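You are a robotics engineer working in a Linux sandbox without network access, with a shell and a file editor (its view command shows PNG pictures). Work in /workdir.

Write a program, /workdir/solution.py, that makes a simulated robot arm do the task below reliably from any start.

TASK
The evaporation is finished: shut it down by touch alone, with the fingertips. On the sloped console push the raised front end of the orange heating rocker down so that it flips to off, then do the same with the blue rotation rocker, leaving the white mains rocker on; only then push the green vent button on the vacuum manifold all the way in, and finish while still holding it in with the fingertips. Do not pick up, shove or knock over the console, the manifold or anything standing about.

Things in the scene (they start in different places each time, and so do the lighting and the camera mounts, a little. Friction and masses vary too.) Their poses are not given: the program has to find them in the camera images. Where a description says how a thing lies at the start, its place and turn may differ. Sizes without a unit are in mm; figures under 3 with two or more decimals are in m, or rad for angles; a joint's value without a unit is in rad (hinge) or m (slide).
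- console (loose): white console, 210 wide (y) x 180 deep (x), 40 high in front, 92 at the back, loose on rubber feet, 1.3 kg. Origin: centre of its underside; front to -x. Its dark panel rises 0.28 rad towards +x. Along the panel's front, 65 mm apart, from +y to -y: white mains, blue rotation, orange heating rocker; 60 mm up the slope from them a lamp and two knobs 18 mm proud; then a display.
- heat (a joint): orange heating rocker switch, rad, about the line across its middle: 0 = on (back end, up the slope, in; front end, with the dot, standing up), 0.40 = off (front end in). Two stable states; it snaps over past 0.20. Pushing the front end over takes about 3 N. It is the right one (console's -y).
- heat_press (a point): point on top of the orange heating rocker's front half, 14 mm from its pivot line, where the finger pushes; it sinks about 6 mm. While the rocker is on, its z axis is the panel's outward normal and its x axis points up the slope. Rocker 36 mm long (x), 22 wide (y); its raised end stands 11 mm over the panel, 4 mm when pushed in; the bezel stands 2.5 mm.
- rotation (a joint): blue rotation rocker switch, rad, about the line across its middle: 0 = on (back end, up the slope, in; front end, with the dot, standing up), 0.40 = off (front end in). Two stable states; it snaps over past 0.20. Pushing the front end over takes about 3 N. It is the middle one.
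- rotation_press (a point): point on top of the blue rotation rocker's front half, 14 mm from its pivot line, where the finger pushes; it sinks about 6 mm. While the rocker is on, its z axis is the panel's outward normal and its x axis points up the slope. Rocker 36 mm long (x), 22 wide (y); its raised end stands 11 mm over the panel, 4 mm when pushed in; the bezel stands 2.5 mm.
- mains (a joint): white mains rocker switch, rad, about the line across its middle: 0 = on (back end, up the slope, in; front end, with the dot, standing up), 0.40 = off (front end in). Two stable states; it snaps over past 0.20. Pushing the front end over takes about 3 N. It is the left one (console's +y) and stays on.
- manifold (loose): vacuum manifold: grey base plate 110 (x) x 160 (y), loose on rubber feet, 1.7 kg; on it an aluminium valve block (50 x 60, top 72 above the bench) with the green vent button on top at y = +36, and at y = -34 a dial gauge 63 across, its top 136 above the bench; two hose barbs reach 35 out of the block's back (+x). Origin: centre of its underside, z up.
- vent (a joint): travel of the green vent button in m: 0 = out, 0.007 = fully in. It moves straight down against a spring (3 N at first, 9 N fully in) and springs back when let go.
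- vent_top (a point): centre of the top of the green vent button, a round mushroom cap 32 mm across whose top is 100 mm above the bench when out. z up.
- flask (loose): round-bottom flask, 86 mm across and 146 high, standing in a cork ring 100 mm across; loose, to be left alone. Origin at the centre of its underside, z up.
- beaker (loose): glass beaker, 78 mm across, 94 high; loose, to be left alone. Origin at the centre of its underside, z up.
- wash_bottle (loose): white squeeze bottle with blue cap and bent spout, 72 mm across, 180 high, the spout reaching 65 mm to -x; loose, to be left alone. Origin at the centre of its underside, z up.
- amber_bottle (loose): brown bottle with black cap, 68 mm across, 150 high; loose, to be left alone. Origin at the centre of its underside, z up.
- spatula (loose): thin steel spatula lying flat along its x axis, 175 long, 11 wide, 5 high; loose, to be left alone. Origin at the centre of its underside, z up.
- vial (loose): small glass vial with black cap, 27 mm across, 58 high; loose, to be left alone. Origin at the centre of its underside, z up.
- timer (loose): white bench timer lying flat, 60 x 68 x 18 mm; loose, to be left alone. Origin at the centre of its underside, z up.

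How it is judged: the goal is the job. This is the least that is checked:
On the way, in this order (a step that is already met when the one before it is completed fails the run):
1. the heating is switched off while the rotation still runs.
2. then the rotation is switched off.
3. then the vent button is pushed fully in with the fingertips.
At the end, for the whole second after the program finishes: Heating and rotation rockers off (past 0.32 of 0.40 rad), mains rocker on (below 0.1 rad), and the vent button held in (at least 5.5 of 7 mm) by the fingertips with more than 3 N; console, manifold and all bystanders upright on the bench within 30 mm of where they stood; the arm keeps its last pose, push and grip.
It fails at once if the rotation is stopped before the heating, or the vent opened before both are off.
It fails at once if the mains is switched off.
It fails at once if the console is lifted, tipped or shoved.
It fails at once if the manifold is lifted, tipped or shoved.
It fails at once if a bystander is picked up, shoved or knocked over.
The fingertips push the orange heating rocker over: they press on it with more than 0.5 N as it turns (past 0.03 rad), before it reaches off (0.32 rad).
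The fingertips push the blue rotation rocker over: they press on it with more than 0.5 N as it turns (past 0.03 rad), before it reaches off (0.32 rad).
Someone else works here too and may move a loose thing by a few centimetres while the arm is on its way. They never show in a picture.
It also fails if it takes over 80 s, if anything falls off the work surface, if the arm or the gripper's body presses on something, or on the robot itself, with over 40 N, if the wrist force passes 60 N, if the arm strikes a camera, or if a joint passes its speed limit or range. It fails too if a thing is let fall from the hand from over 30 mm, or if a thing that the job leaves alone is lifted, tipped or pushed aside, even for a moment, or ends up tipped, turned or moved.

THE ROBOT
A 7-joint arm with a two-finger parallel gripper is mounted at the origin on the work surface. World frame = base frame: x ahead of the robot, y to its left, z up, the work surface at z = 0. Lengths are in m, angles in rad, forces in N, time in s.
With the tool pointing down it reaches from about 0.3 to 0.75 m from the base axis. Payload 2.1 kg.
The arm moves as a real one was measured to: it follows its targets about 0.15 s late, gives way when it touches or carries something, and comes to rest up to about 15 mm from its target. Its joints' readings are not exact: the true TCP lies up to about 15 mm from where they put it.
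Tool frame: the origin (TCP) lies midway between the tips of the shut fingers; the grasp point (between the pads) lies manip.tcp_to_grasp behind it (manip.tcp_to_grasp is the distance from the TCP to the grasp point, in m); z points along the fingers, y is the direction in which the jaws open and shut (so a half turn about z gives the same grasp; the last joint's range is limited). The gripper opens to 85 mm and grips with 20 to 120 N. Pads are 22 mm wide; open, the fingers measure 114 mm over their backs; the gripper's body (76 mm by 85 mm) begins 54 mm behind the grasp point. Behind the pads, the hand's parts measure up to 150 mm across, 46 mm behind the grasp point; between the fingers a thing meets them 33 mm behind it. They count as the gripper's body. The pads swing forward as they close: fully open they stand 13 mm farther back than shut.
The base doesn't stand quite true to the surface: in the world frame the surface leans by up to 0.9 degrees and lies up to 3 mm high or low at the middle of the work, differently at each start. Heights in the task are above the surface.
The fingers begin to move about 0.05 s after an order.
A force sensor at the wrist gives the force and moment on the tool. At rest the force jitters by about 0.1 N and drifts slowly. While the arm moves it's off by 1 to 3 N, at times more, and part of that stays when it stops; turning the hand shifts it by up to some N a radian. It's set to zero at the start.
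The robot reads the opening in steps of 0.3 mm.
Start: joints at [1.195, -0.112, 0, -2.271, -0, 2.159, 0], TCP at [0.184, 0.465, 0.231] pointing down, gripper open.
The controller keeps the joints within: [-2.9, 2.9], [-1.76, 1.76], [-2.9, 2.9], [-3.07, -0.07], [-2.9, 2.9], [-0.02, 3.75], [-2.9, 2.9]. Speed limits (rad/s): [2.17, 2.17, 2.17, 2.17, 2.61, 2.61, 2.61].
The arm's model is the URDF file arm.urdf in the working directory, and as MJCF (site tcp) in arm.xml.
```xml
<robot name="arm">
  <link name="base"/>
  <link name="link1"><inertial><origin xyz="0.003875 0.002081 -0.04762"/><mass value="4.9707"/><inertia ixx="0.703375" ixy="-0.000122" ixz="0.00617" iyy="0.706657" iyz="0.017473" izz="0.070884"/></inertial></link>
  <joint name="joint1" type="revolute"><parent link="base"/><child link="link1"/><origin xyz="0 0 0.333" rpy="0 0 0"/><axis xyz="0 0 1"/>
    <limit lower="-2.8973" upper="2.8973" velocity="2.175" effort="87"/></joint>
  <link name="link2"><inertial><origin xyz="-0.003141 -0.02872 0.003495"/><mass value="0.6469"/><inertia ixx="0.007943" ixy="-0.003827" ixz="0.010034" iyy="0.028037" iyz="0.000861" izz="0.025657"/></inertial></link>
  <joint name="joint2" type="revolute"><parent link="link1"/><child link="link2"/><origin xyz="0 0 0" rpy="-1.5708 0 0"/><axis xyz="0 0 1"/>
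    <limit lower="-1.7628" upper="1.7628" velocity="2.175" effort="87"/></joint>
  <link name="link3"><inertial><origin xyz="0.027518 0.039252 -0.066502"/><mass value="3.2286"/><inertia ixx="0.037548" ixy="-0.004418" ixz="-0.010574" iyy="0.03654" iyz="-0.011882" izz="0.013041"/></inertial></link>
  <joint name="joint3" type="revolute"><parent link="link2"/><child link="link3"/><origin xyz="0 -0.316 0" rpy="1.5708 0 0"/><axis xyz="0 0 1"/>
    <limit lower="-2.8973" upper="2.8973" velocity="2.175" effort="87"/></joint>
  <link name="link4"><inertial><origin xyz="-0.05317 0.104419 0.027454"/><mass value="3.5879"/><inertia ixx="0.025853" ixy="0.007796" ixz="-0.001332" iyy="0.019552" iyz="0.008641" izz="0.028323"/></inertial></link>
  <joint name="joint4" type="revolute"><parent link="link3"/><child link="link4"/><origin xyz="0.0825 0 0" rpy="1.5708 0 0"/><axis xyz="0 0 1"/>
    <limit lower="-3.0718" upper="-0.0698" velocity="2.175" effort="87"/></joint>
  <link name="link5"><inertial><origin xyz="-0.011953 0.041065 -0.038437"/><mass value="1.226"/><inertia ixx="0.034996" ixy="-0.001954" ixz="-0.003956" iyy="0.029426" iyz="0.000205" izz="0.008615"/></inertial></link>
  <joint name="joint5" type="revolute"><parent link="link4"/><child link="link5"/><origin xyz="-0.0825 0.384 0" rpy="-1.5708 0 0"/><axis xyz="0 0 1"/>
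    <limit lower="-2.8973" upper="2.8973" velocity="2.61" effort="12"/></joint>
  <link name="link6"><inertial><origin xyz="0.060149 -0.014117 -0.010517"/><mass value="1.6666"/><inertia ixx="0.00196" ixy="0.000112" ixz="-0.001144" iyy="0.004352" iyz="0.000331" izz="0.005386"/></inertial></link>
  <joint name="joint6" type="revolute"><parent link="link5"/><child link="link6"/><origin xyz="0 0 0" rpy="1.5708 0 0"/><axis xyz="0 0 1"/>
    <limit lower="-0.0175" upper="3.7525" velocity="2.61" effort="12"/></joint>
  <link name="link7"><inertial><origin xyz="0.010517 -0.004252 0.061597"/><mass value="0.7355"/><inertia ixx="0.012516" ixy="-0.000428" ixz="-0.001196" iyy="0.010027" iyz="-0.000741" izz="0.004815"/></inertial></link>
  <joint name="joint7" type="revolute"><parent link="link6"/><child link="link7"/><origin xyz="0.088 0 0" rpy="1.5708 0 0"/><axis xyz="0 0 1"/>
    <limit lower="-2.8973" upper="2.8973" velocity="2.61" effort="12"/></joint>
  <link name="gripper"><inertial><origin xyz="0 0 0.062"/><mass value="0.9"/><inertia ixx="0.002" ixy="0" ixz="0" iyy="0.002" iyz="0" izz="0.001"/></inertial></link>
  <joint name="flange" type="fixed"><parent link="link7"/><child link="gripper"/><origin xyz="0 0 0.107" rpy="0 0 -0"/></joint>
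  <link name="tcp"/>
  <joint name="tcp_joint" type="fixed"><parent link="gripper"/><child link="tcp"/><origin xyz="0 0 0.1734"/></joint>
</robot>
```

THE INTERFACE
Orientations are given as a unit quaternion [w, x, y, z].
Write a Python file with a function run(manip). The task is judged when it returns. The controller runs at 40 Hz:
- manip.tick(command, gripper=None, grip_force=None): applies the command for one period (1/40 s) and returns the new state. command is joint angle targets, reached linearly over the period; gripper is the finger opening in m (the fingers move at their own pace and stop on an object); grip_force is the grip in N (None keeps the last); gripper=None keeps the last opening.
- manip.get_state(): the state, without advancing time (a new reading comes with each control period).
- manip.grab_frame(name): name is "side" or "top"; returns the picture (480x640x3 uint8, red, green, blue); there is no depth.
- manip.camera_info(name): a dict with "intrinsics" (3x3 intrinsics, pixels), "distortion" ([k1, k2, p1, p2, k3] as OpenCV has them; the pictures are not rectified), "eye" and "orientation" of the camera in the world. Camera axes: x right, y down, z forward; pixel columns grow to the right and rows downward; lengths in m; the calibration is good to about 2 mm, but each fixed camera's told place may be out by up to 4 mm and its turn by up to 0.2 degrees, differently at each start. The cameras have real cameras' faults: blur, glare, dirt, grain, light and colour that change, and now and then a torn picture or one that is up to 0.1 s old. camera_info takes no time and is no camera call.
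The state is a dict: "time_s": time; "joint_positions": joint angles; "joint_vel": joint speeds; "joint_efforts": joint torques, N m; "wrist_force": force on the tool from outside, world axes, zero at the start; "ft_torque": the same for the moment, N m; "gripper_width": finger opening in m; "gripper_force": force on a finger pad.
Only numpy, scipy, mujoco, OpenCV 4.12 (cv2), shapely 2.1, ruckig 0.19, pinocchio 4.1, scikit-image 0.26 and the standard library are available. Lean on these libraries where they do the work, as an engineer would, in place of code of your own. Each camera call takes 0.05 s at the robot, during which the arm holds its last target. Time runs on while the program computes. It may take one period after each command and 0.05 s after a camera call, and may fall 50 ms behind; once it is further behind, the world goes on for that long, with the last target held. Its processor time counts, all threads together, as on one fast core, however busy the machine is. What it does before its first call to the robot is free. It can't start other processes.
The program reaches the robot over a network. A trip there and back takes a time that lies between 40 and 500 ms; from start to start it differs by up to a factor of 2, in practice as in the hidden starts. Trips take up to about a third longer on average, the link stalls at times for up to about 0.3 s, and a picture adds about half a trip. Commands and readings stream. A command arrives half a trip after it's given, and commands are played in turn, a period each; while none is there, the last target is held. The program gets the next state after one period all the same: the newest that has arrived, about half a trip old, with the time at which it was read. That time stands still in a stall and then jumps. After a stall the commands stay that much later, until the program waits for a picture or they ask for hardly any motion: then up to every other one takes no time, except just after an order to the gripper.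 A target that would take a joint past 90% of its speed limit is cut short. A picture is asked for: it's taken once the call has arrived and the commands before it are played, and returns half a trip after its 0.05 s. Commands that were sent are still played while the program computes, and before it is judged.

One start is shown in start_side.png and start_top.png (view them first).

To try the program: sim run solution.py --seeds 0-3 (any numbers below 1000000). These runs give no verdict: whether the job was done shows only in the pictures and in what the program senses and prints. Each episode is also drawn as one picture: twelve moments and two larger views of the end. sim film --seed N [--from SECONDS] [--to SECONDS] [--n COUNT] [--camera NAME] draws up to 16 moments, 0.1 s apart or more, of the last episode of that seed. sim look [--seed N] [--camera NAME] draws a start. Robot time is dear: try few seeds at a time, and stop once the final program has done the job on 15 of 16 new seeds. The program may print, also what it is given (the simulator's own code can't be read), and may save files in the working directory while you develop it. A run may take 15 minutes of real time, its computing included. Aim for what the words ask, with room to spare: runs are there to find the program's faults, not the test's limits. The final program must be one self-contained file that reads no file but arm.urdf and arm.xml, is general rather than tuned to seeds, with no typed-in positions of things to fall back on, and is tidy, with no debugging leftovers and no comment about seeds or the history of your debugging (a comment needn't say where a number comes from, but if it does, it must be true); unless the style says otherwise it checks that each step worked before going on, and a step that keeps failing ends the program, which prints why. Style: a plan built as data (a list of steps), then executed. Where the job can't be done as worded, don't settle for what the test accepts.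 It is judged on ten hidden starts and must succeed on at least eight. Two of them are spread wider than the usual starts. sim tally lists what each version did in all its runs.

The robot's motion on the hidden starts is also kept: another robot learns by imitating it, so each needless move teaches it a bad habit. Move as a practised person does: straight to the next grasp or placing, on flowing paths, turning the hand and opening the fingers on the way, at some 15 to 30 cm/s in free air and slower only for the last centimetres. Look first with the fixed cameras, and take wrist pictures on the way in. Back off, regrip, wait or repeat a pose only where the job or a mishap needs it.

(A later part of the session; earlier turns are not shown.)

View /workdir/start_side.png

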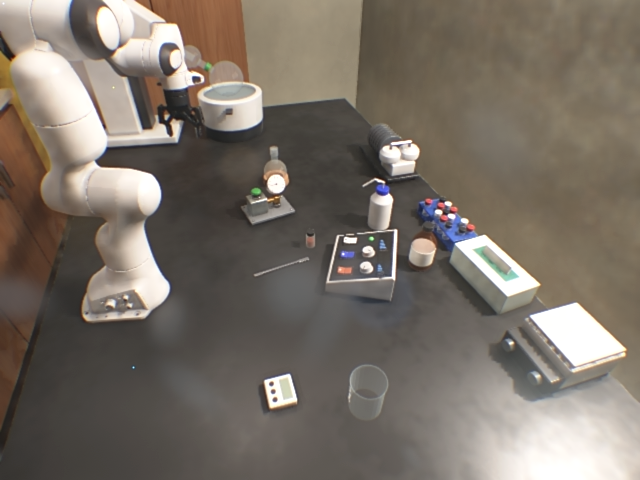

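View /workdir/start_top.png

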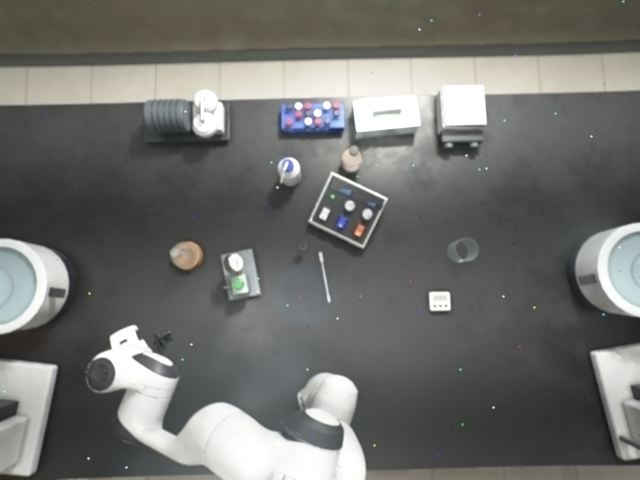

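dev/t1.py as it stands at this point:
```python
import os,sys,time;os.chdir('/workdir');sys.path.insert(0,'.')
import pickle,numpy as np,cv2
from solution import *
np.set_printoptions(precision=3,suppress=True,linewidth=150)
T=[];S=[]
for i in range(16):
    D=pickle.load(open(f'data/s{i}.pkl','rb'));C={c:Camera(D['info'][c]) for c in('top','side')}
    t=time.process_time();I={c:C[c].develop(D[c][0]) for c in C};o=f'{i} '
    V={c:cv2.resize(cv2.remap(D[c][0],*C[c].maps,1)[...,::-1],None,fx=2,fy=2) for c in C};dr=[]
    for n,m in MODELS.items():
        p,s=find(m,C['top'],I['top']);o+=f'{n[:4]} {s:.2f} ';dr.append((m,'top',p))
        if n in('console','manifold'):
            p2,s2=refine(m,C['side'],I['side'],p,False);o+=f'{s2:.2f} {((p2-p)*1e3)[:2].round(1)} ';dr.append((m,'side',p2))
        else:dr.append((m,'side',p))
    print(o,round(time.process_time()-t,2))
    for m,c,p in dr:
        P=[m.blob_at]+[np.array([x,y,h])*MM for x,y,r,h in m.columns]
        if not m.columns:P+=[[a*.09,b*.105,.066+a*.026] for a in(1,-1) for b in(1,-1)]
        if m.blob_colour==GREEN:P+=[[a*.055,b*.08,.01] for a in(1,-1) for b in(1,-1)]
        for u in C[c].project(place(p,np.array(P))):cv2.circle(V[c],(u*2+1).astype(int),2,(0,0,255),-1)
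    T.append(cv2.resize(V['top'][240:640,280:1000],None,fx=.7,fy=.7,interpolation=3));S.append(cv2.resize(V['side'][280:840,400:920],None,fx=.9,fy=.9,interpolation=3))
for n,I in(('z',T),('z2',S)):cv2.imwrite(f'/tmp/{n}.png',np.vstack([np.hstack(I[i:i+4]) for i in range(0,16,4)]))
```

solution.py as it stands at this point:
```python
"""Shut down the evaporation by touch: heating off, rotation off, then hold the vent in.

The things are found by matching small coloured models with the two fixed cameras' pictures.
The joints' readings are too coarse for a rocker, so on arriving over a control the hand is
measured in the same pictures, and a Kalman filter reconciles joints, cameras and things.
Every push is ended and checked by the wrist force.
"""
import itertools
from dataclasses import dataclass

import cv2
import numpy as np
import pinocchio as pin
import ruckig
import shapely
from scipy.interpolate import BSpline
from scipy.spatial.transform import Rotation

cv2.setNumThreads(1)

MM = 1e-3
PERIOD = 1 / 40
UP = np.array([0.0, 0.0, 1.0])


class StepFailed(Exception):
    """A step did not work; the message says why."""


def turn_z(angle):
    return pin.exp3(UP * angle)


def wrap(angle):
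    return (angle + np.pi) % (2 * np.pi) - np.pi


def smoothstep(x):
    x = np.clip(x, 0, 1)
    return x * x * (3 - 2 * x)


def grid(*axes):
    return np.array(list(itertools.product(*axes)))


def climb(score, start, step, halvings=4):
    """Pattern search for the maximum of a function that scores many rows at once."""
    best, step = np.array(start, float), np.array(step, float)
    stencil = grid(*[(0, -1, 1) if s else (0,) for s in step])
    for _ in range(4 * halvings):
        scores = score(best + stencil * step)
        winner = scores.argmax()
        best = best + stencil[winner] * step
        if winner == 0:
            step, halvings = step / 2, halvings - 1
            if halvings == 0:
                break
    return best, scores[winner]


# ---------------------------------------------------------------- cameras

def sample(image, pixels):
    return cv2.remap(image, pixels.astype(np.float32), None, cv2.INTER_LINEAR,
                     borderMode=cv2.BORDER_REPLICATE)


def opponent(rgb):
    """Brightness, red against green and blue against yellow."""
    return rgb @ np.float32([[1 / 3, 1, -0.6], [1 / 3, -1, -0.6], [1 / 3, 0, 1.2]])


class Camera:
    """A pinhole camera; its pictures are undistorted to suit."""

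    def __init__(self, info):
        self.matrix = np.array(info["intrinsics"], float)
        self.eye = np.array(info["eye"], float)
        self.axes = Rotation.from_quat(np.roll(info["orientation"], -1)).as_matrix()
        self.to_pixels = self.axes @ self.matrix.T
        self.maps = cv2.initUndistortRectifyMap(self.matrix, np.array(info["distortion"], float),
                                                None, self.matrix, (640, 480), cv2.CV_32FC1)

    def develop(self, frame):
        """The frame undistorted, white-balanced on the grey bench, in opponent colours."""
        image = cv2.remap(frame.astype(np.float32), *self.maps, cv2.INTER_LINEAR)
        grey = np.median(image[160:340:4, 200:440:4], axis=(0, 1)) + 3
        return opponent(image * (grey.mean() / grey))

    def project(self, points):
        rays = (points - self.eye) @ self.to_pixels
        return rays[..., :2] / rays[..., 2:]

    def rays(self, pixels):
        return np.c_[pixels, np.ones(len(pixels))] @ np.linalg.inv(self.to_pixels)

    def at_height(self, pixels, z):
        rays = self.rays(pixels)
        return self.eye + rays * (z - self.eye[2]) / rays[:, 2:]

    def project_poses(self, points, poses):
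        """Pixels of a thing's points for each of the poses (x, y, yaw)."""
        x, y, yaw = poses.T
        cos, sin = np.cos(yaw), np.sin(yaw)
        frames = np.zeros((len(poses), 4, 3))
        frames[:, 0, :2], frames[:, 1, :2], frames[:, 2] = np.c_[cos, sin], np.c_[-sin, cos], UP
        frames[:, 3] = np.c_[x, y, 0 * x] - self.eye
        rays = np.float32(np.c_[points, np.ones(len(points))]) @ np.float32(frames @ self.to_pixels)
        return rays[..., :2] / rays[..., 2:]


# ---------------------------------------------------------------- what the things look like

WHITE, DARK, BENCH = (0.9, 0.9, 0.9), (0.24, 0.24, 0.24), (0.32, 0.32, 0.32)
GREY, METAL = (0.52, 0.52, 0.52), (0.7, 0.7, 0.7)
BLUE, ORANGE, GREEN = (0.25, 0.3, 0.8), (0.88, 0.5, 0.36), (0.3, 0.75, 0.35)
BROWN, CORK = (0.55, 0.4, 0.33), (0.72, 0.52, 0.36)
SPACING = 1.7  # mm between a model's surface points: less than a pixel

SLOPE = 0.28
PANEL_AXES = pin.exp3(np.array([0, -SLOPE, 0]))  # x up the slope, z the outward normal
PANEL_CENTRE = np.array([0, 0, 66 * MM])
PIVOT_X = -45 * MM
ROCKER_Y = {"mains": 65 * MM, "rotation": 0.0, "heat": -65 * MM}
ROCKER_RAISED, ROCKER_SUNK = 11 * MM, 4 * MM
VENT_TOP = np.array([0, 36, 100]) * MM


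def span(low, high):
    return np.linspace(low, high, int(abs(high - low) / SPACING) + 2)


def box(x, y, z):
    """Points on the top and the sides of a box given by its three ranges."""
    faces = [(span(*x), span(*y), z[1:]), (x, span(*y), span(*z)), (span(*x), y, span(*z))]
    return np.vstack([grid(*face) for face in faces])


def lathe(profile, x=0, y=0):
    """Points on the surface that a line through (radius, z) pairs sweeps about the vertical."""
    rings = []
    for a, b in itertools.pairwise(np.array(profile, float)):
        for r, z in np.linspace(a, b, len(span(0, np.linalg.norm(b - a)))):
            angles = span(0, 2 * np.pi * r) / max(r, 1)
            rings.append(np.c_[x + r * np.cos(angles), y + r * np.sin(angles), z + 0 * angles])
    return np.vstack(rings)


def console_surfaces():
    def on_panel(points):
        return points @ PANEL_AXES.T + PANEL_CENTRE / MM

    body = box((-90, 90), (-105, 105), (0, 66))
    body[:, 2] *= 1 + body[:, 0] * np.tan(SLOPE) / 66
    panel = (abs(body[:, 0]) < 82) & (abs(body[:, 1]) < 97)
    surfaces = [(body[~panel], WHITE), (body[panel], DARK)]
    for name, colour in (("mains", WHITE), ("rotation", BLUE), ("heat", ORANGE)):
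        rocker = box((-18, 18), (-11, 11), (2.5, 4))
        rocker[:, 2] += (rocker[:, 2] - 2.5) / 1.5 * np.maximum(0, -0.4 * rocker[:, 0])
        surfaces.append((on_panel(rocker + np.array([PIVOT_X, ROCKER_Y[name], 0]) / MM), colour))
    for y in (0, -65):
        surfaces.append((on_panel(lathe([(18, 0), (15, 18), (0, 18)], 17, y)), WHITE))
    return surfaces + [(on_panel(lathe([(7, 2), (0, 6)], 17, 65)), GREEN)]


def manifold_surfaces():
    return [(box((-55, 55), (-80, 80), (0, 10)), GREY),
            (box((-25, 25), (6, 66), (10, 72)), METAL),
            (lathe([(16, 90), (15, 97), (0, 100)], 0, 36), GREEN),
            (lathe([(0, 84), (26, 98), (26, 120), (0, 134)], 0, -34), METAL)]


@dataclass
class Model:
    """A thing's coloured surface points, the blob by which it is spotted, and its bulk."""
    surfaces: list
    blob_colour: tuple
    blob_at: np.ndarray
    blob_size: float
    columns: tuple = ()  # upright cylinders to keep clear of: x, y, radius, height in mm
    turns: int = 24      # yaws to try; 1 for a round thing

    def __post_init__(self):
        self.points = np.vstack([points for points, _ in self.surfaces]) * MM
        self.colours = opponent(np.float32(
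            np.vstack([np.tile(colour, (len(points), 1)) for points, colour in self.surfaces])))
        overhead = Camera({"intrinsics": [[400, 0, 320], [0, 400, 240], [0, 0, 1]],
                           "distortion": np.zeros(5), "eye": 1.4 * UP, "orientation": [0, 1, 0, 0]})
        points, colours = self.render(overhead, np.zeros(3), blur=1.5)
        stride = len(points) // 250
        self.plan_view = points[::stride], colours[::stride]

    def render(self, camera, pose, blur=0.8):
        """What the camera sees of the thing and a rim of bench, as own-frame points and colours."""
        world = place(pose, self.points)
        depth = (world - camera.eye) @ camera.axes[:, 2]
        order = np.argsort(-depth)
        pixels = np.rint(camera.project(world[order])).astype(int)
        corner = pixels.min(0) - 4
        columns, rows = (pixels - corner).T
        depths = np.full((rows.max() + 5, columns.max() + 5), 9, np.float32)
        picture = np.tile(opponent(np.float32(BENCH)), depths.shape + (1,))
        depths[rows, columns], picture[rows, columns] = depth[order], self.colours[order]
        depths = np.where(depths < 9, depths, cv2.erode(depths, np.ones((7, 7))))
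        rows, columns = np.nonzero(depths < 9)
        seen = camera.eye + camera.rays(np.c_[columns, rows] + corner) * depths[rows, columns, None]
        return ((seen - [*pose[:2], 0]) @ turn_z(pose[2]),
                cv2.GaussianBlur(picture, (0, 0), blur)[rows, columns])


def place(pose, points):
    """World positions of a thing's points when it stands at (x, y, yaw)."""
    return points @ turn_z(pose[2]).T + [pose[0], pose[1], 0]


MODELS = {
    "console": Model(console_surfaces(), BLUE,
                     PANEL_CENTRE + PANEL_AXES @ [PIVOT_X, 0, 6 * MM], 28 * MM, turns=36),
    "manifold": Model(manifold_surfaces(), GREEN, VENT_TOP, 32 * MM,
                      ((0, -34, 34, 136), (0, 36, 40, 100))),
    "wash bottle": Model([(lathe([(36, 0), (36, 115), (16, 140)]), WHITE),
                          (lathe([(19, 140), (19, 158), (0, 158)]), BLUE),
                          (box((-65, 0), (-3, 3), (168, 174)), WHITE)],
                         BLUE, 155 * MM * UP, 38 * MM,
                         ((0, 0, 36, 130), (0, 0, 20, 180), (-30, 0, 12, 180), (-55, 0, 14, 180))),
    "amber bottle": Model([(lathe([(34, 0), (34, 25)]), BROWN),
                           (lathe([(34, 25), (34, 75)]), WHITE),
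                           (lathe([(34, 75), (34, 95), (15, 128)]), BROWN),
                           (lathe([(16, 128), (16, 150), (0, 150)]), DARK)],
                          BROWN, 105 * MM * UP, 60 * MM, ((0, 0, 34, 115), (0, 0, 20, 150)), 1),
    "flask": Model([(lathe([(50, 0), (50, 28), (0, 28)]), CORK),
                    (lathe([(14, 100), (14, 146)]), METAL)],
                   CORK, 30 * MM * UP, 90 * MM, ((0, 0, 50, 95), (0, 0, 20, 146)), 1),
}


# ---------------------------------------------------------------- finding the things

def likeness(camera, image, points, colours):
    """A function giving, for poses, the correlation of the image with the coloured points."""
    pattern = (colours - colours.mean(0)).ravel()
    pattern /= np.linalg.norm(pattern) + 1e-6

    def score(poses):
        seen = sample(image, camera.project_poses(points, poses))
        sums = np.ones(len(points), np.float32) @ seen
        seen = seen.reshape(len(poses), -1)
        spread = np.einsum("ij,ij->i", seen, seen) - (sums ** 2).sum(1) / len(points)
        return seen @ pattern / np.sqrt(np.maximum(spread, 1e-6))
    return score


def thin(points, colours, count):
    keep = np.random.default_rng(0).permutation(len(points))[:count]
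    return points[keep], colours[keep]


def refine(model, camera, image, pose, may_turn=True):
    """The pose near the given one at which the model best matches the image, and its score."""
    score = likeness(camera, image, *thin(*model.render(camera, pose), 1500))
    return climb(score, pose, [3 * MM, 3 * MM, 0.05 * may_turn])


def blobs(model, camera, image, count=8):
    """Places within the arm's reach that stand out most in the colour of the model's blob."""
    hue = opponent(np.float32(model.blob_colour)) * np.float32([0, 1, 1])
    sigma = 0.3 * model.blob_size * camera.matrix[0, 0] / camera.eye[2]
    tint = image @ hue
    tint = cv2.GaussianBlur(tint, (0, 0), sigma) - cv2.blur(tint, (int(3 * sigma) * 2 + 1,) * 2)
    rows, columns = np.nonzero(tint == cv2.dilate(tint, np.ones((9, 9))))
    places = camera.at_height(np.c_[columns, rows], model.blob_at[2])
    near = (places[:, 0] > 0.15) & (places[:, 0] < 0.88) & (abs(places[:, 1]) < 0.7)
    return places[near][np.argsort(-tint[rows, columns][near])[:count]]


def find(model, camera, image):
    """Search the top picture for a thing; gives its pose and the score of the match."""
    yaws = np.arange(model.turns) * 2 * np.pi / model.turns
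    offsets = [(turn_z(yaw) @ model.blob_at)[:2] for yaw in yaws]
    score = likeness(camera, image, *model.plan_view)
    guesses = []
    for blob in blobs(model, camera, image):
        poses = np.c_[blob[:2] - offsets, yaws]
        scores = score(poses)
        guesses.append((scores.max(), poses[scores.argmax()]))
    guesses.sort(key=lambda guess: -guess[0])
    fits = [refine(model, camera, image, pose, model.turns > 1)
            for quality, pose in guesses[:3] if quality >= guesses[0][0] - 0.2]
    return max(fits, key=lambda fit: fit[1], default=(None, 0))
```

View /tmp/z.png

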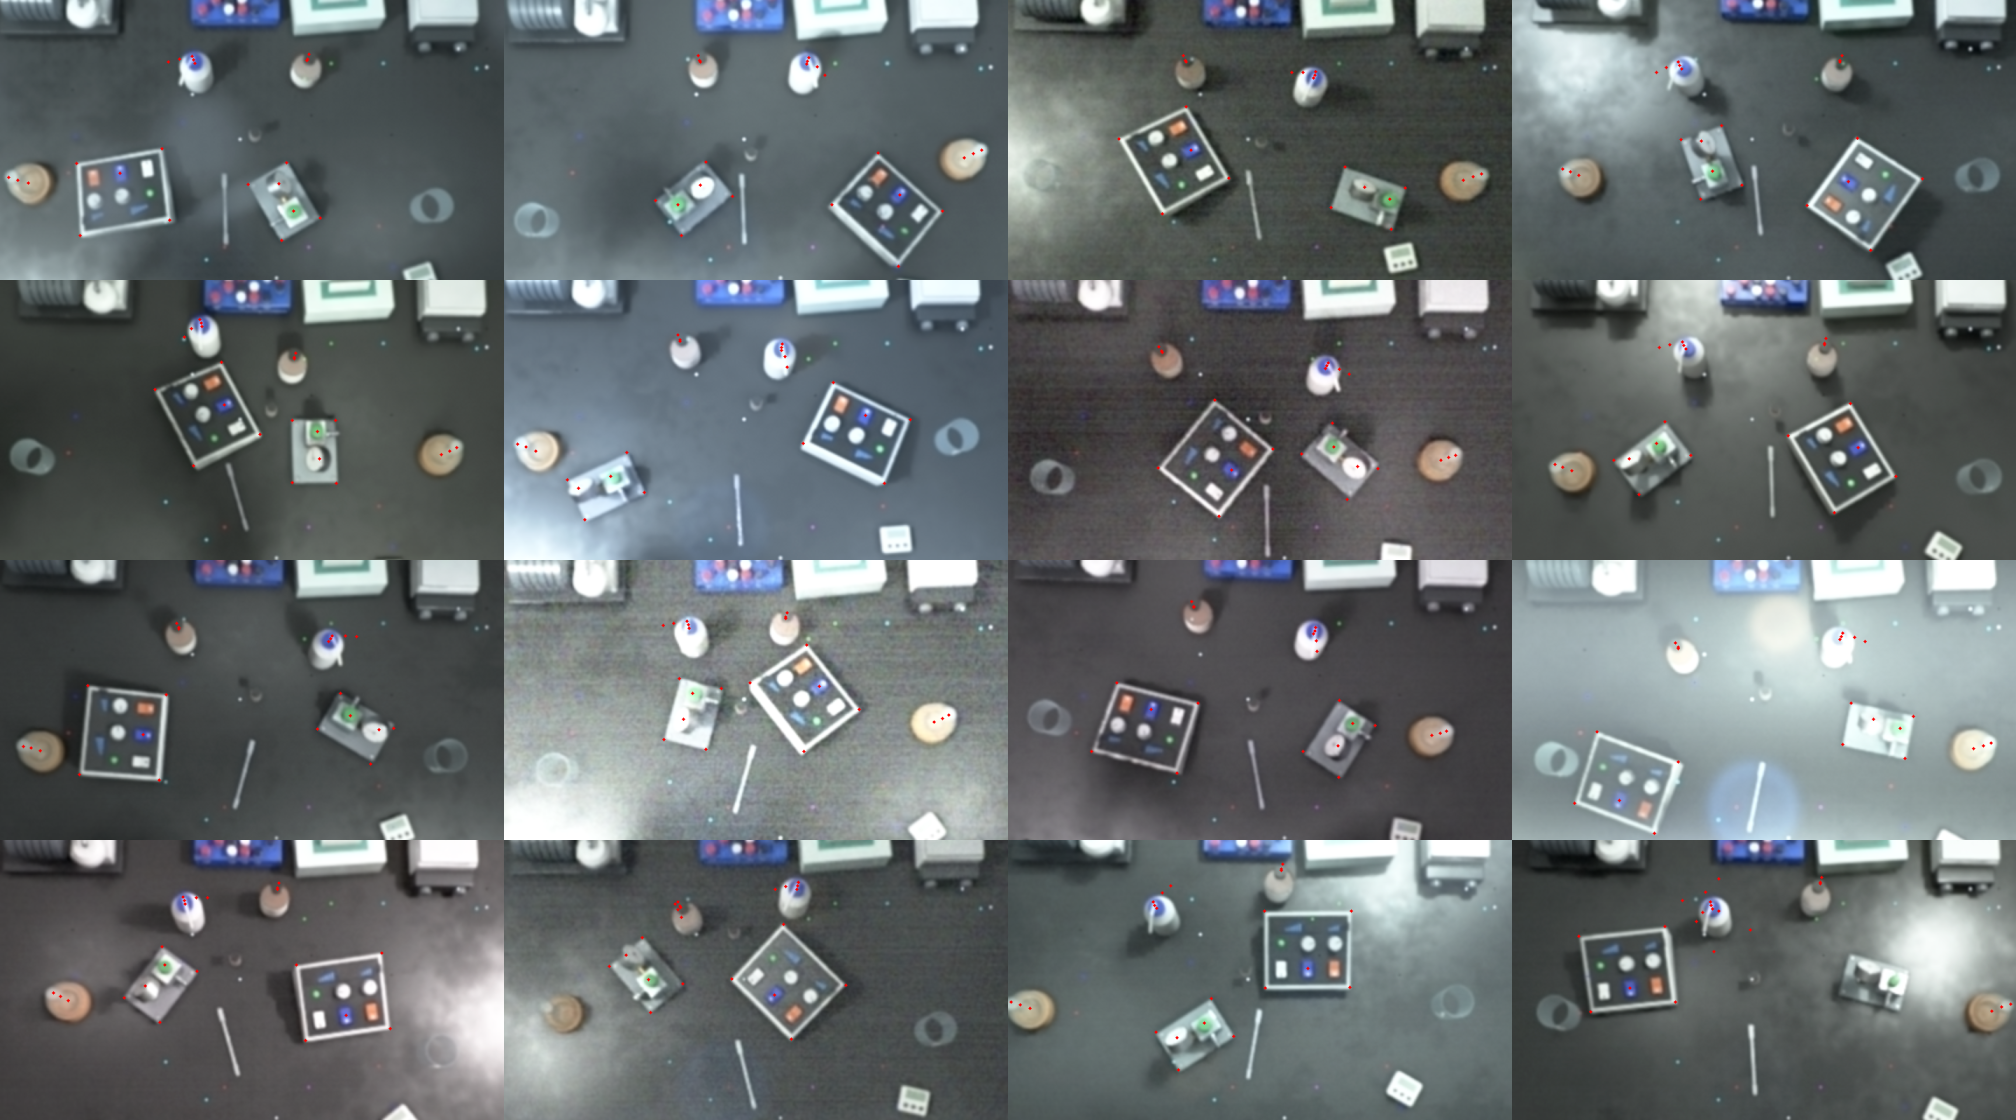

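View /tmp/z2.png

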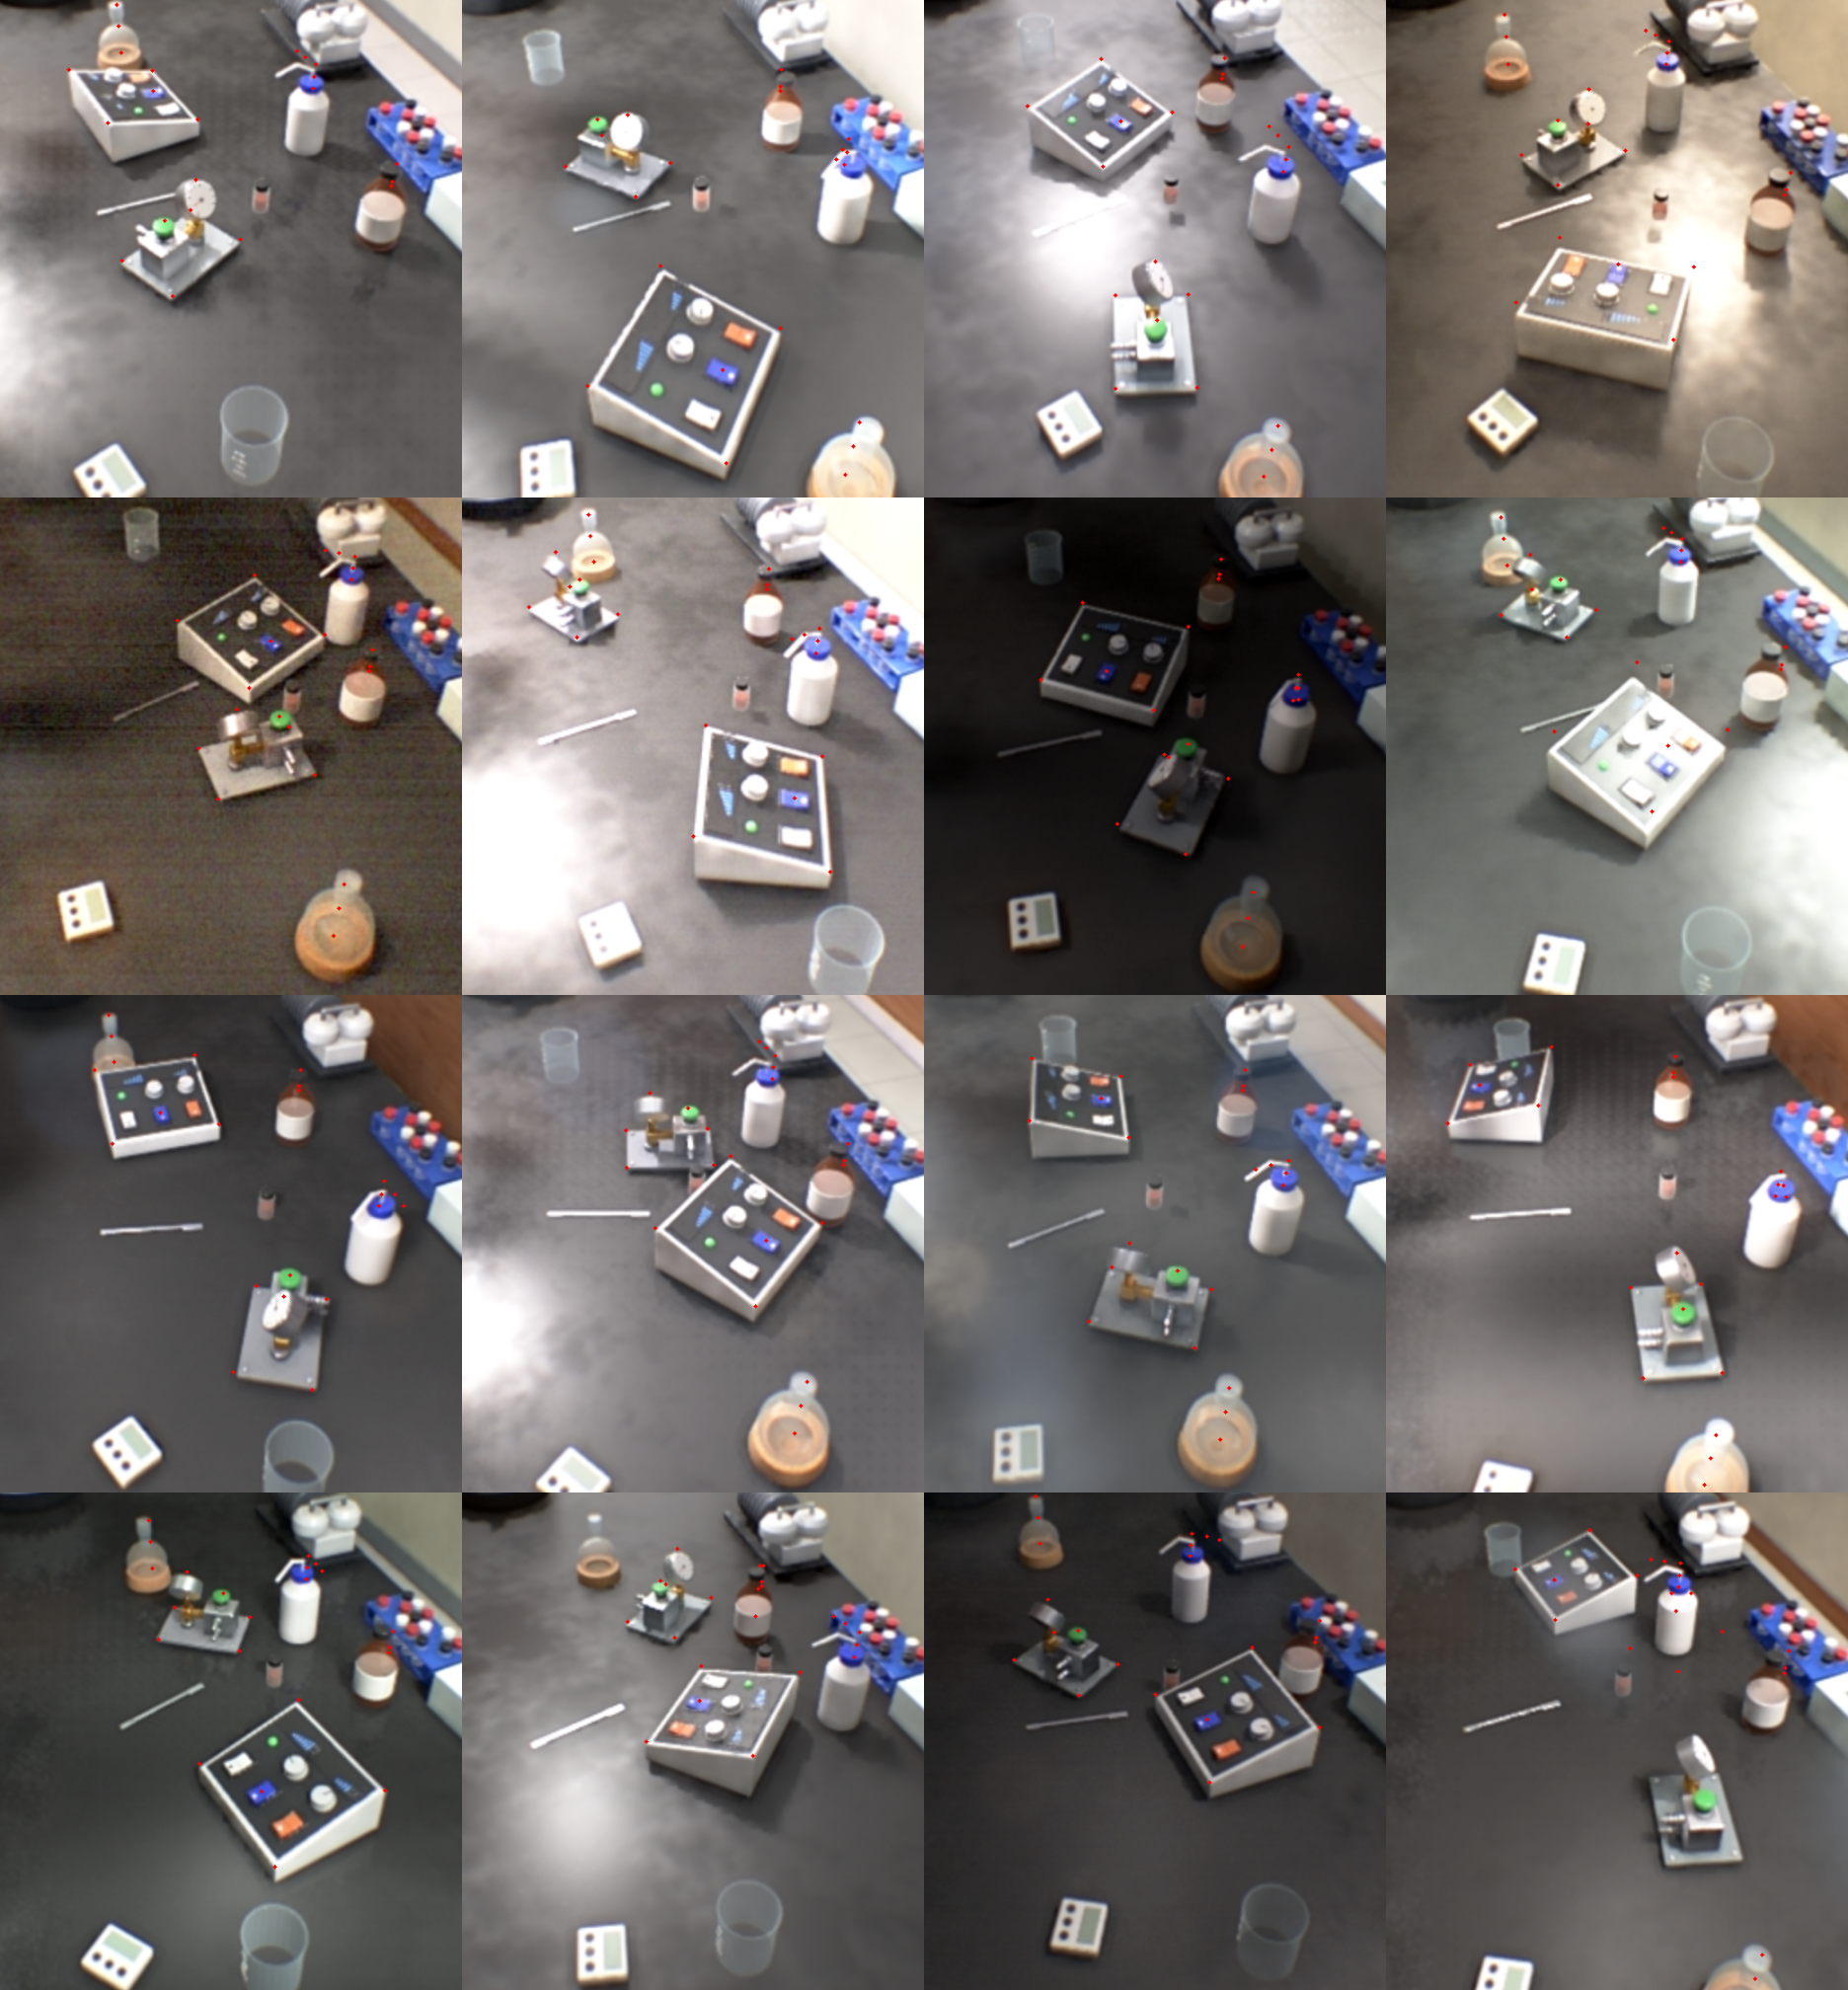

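```bash
cd /workdir; python - <<'E'
s=open('solution.py').read()
s=s.replace('''class Camera:
''','''def features(image, noise):
    """An opponent-colour image as local contrast and tint, which glare and light leave alone."""
    brightness = image[..., 0]
    level = cv2.GaussianBlur(brightness, (0, 0), 2.5)
    detail = brightness - level
    contrast = np.sqrt(cv2.GaussianBlur(detail * detail, (0, 0), 3))
    tint = image[..., 1:] - cv2.blur(image[..., 1:], (61, 61))
    return np.dstack([detail / (contrast + 0.06 * level + noise),
                      3 * tint / (level + 5 * noise)[..., None]])


class Camera:
''')
s=s.replace('''        self.colours = opponent(np.float32(
''','''        self.colours = opponent(255 * np.float32(
''').replace("opponent(np.float32(BENCH))","opponent(255 * np.float32(BENCH))")
s=s.replace("corner = pixels.min(0) - 4","corner = pixels.min(0) - 16").replace("rows.max() + 5, columns.max() + 5","rows.max() + 17, columns.max() + 17")
s=s.replace("cv2.GaussianBlur(picture, (0, 0), blur)[rows, columns])","features(cv2.GaussianBlur(picture, (0, 0), blur))[rows, columns])")
s=s.replace("def features(image, noise):","def features(image, noise=2):")
s=s.replace("(box((-65, 0), (-3, 3), (168, 174)), WHITE)],","(box((-65, 0), (-3, 3), (174, 180)) @ pin.exp3(np.array([0, 0.0, 0])), WHITE)],")
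s=s.replace("(box((-65, 0), (-3, 3), (174, 180)) @ pin.exp3(np.array([0, 0.0, 0])), WHITE)],","(tube([(0, 0, 158), (0, 0, 172), (-22, 0, 178), (-63, 0, 156)]), WHITE)],")
s=s.replace('''def console_surfaces''','''def tube(corners):
    """Points of a thin tube along a line through the corners."""
    line = np.vstack([np.linspace(a, b, 25) for a, b in itertools.pairwise(corners)])
    return (line[:, None] + grid(*[(-1.7, 0, 1.7)] * 3)).reshape(-1, 3)


def console_surfaces''')
i=s.index("def find(")
s=s[:i]+'''def find(model, top, side):
    """Search both (camera, features) views for a thing; gives (pose, score) for each view."""
    yaws = np.arange(model.turns) * 2 * np.pi / model.turns
    offsets = [(turn_z(yaw) @ model.blob_at)[:2] for yaw in yaws]
    score = likeness(*top, *model.plan_view)
    guesses = []
    for blob in blobs(model, *top):
        poses = np.c_[blob[:2] - offsets, yaws]
        scores = score(poses)
        guesses.append((scores.max(), poses[scores.argmax()]))
    guesses.sort(key=lambda guess: -guess[0])
    fits = []
    for quality, pose in guesses[:3]:
        if quality >= guesses[0][0] - 0.15:
            from_top = refine(model, *top, pose, model.turns > 1)
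            fits.append((from_top, refine(model, *side, from_top[0], False)))
    return max(fits, key=lambda fit: fit[0][1] + fit[1][1])
'''
s=s.replace('''    return climb(score, pose, [3 * MM, 3 * MM, 0.05 * may_turn])''','''    nearby = pose + grid(*[np.arange(-12, 13, 4) * MM] * 2, [0])
    return climb(score, nearby[score(nearby).argmax()], [2 * MM, 2 * MM, 0.04 * may_turn], 3)''')
open('solution.py','w').write(s)
s=open('dev/t1.py').read()
s=s.replace("C[c].develop(D[c][0])","features(C[c].develop(D[c][0]))").replace("p,s=find(m,C['top'],I['top']);o+=f'{n[:4]} {s:.2f} '","(p,s),(p2,s2)=find(m,*[(C[c],I[c]) for c in C]);o+=f'{n[:4]} {s:.2f} {s2:.2f} '").replace("p2,s2=refine(m,C['side'],I['side'],p,False);o+=f'{s2:.2f} ","o+=f'")
open('dev/t1.py','w').write(s)
E
OMP_NUM_THREADS=1 python dev/t1.py
```

View /tmp/z2.png

```text
0 cons 0.79 0.65 [-4.5  5.5] mani 0.68 0.39 [0.  6.5] wash 0.69 0.73 ambe 0.60 0.43 flas 0.61 0.53  0.72
1 cons 0.80 0.68 [  4.5 -10. ] mani 0.61 0.49 [ 6.5 -5. ] wash 0.68 0.52 ambe 0.62 0.58 flas 0.70 0.59  0.75
2 cons 0.82 0.59 [-3.  5.] mani 0.60 0.34 [-1.  8.] wash 0.75 0.71 ambe 0.58 0.45 flas 0.70 0.60  0.57
3 cons 0.73 0.41 [-2. -1.] mani 0.47 0.30 [-4.  4.] wash 0.58 0.48 ambe 0.56 0.25 flas 0.57 0.62  0.52
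4 cons 0.84 0.70 [2.  2.5] mani 0.61 0.39 [ 3. 13.] wash 0.80 0.70 ambe 0.58 0.40 flas 0.66 0.60  0.42
5 cons 0.75 0.69 [ 1.  -2.5] mani 0.33 0.21 [-0.5  2.5] wash 0.50 0.08 ambe 0.59 0.39 flas 0.59 0.49  0.48
6 cons 0.85 0.76 [3.5 6.5] mani 0.62 0.56 [ 5. 11.] wash 0.75 0.73 ambe 0.65 0.65 flas 0.62 0.63  0.3
7 cons 0.81 0.30 [-0.5  2.5] mani 0.62 0.39 [ 3.  17.5] wash 0.57 0.77 ambe 0.48 0.30 flas 0.61 0.52  0.34
8 cons 0.81 0.71 [-3.  -7.5] mani 0.59 0.66 [ 0. -1.] wash 0.74 0.63 ambe 0.62 0.67 flas 0.67 0.30  0.29
9 cons 0.74 0.62 [-8.  0.] mani 0.59 0.39 [-8.5 10.5] wash 0.65 0.76 ambe 0.53 0.52 flas 0.61 0.64  0.34
10 cons 0.81 0.77 [ 0.  14.5] mani 0.64 0.47 [ 2.5 11.5] wash 0.77 0.71 ambe 0.58 0.55 flas 0.62 0.65  0.3
11 cons 0.74 0.72 [6. 2.] mani 0.60 0.53 [6.5 6. ] wash 0.40 0.27 ambe 0.57 0.67 flas 0.62 0.60  0.32
12 cons 0.78 0.78 [-4.5  4. ] mani 0.64 0.45 [-7.  6.] wash 0.73 0.75 ambe 0.57 0.59 flas 0.66 0.75  0.38
13 cons 0.79 0.61 [-5.  0.] mani 0.51 0.38 [-2.  11.5] wash 0.74 0.62 ambe 0.50 0.46 flas 0.44 0.58  0.31
14 cons 0.78 0.75 [ 0. -3.] mani 0.66 0.39 [ 4. -3.] wash 0.66 0.78 ambe 0.22 0.11 flas 0.67 0.73  0.29
15 cons 0.80 0.62 [-0.5 -4. ] mani 0.28 0.33 [ -4. -10.] wash 0.65 0.76 ambe 0.35 0.14 flas 0.51 0.55  0.4
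```

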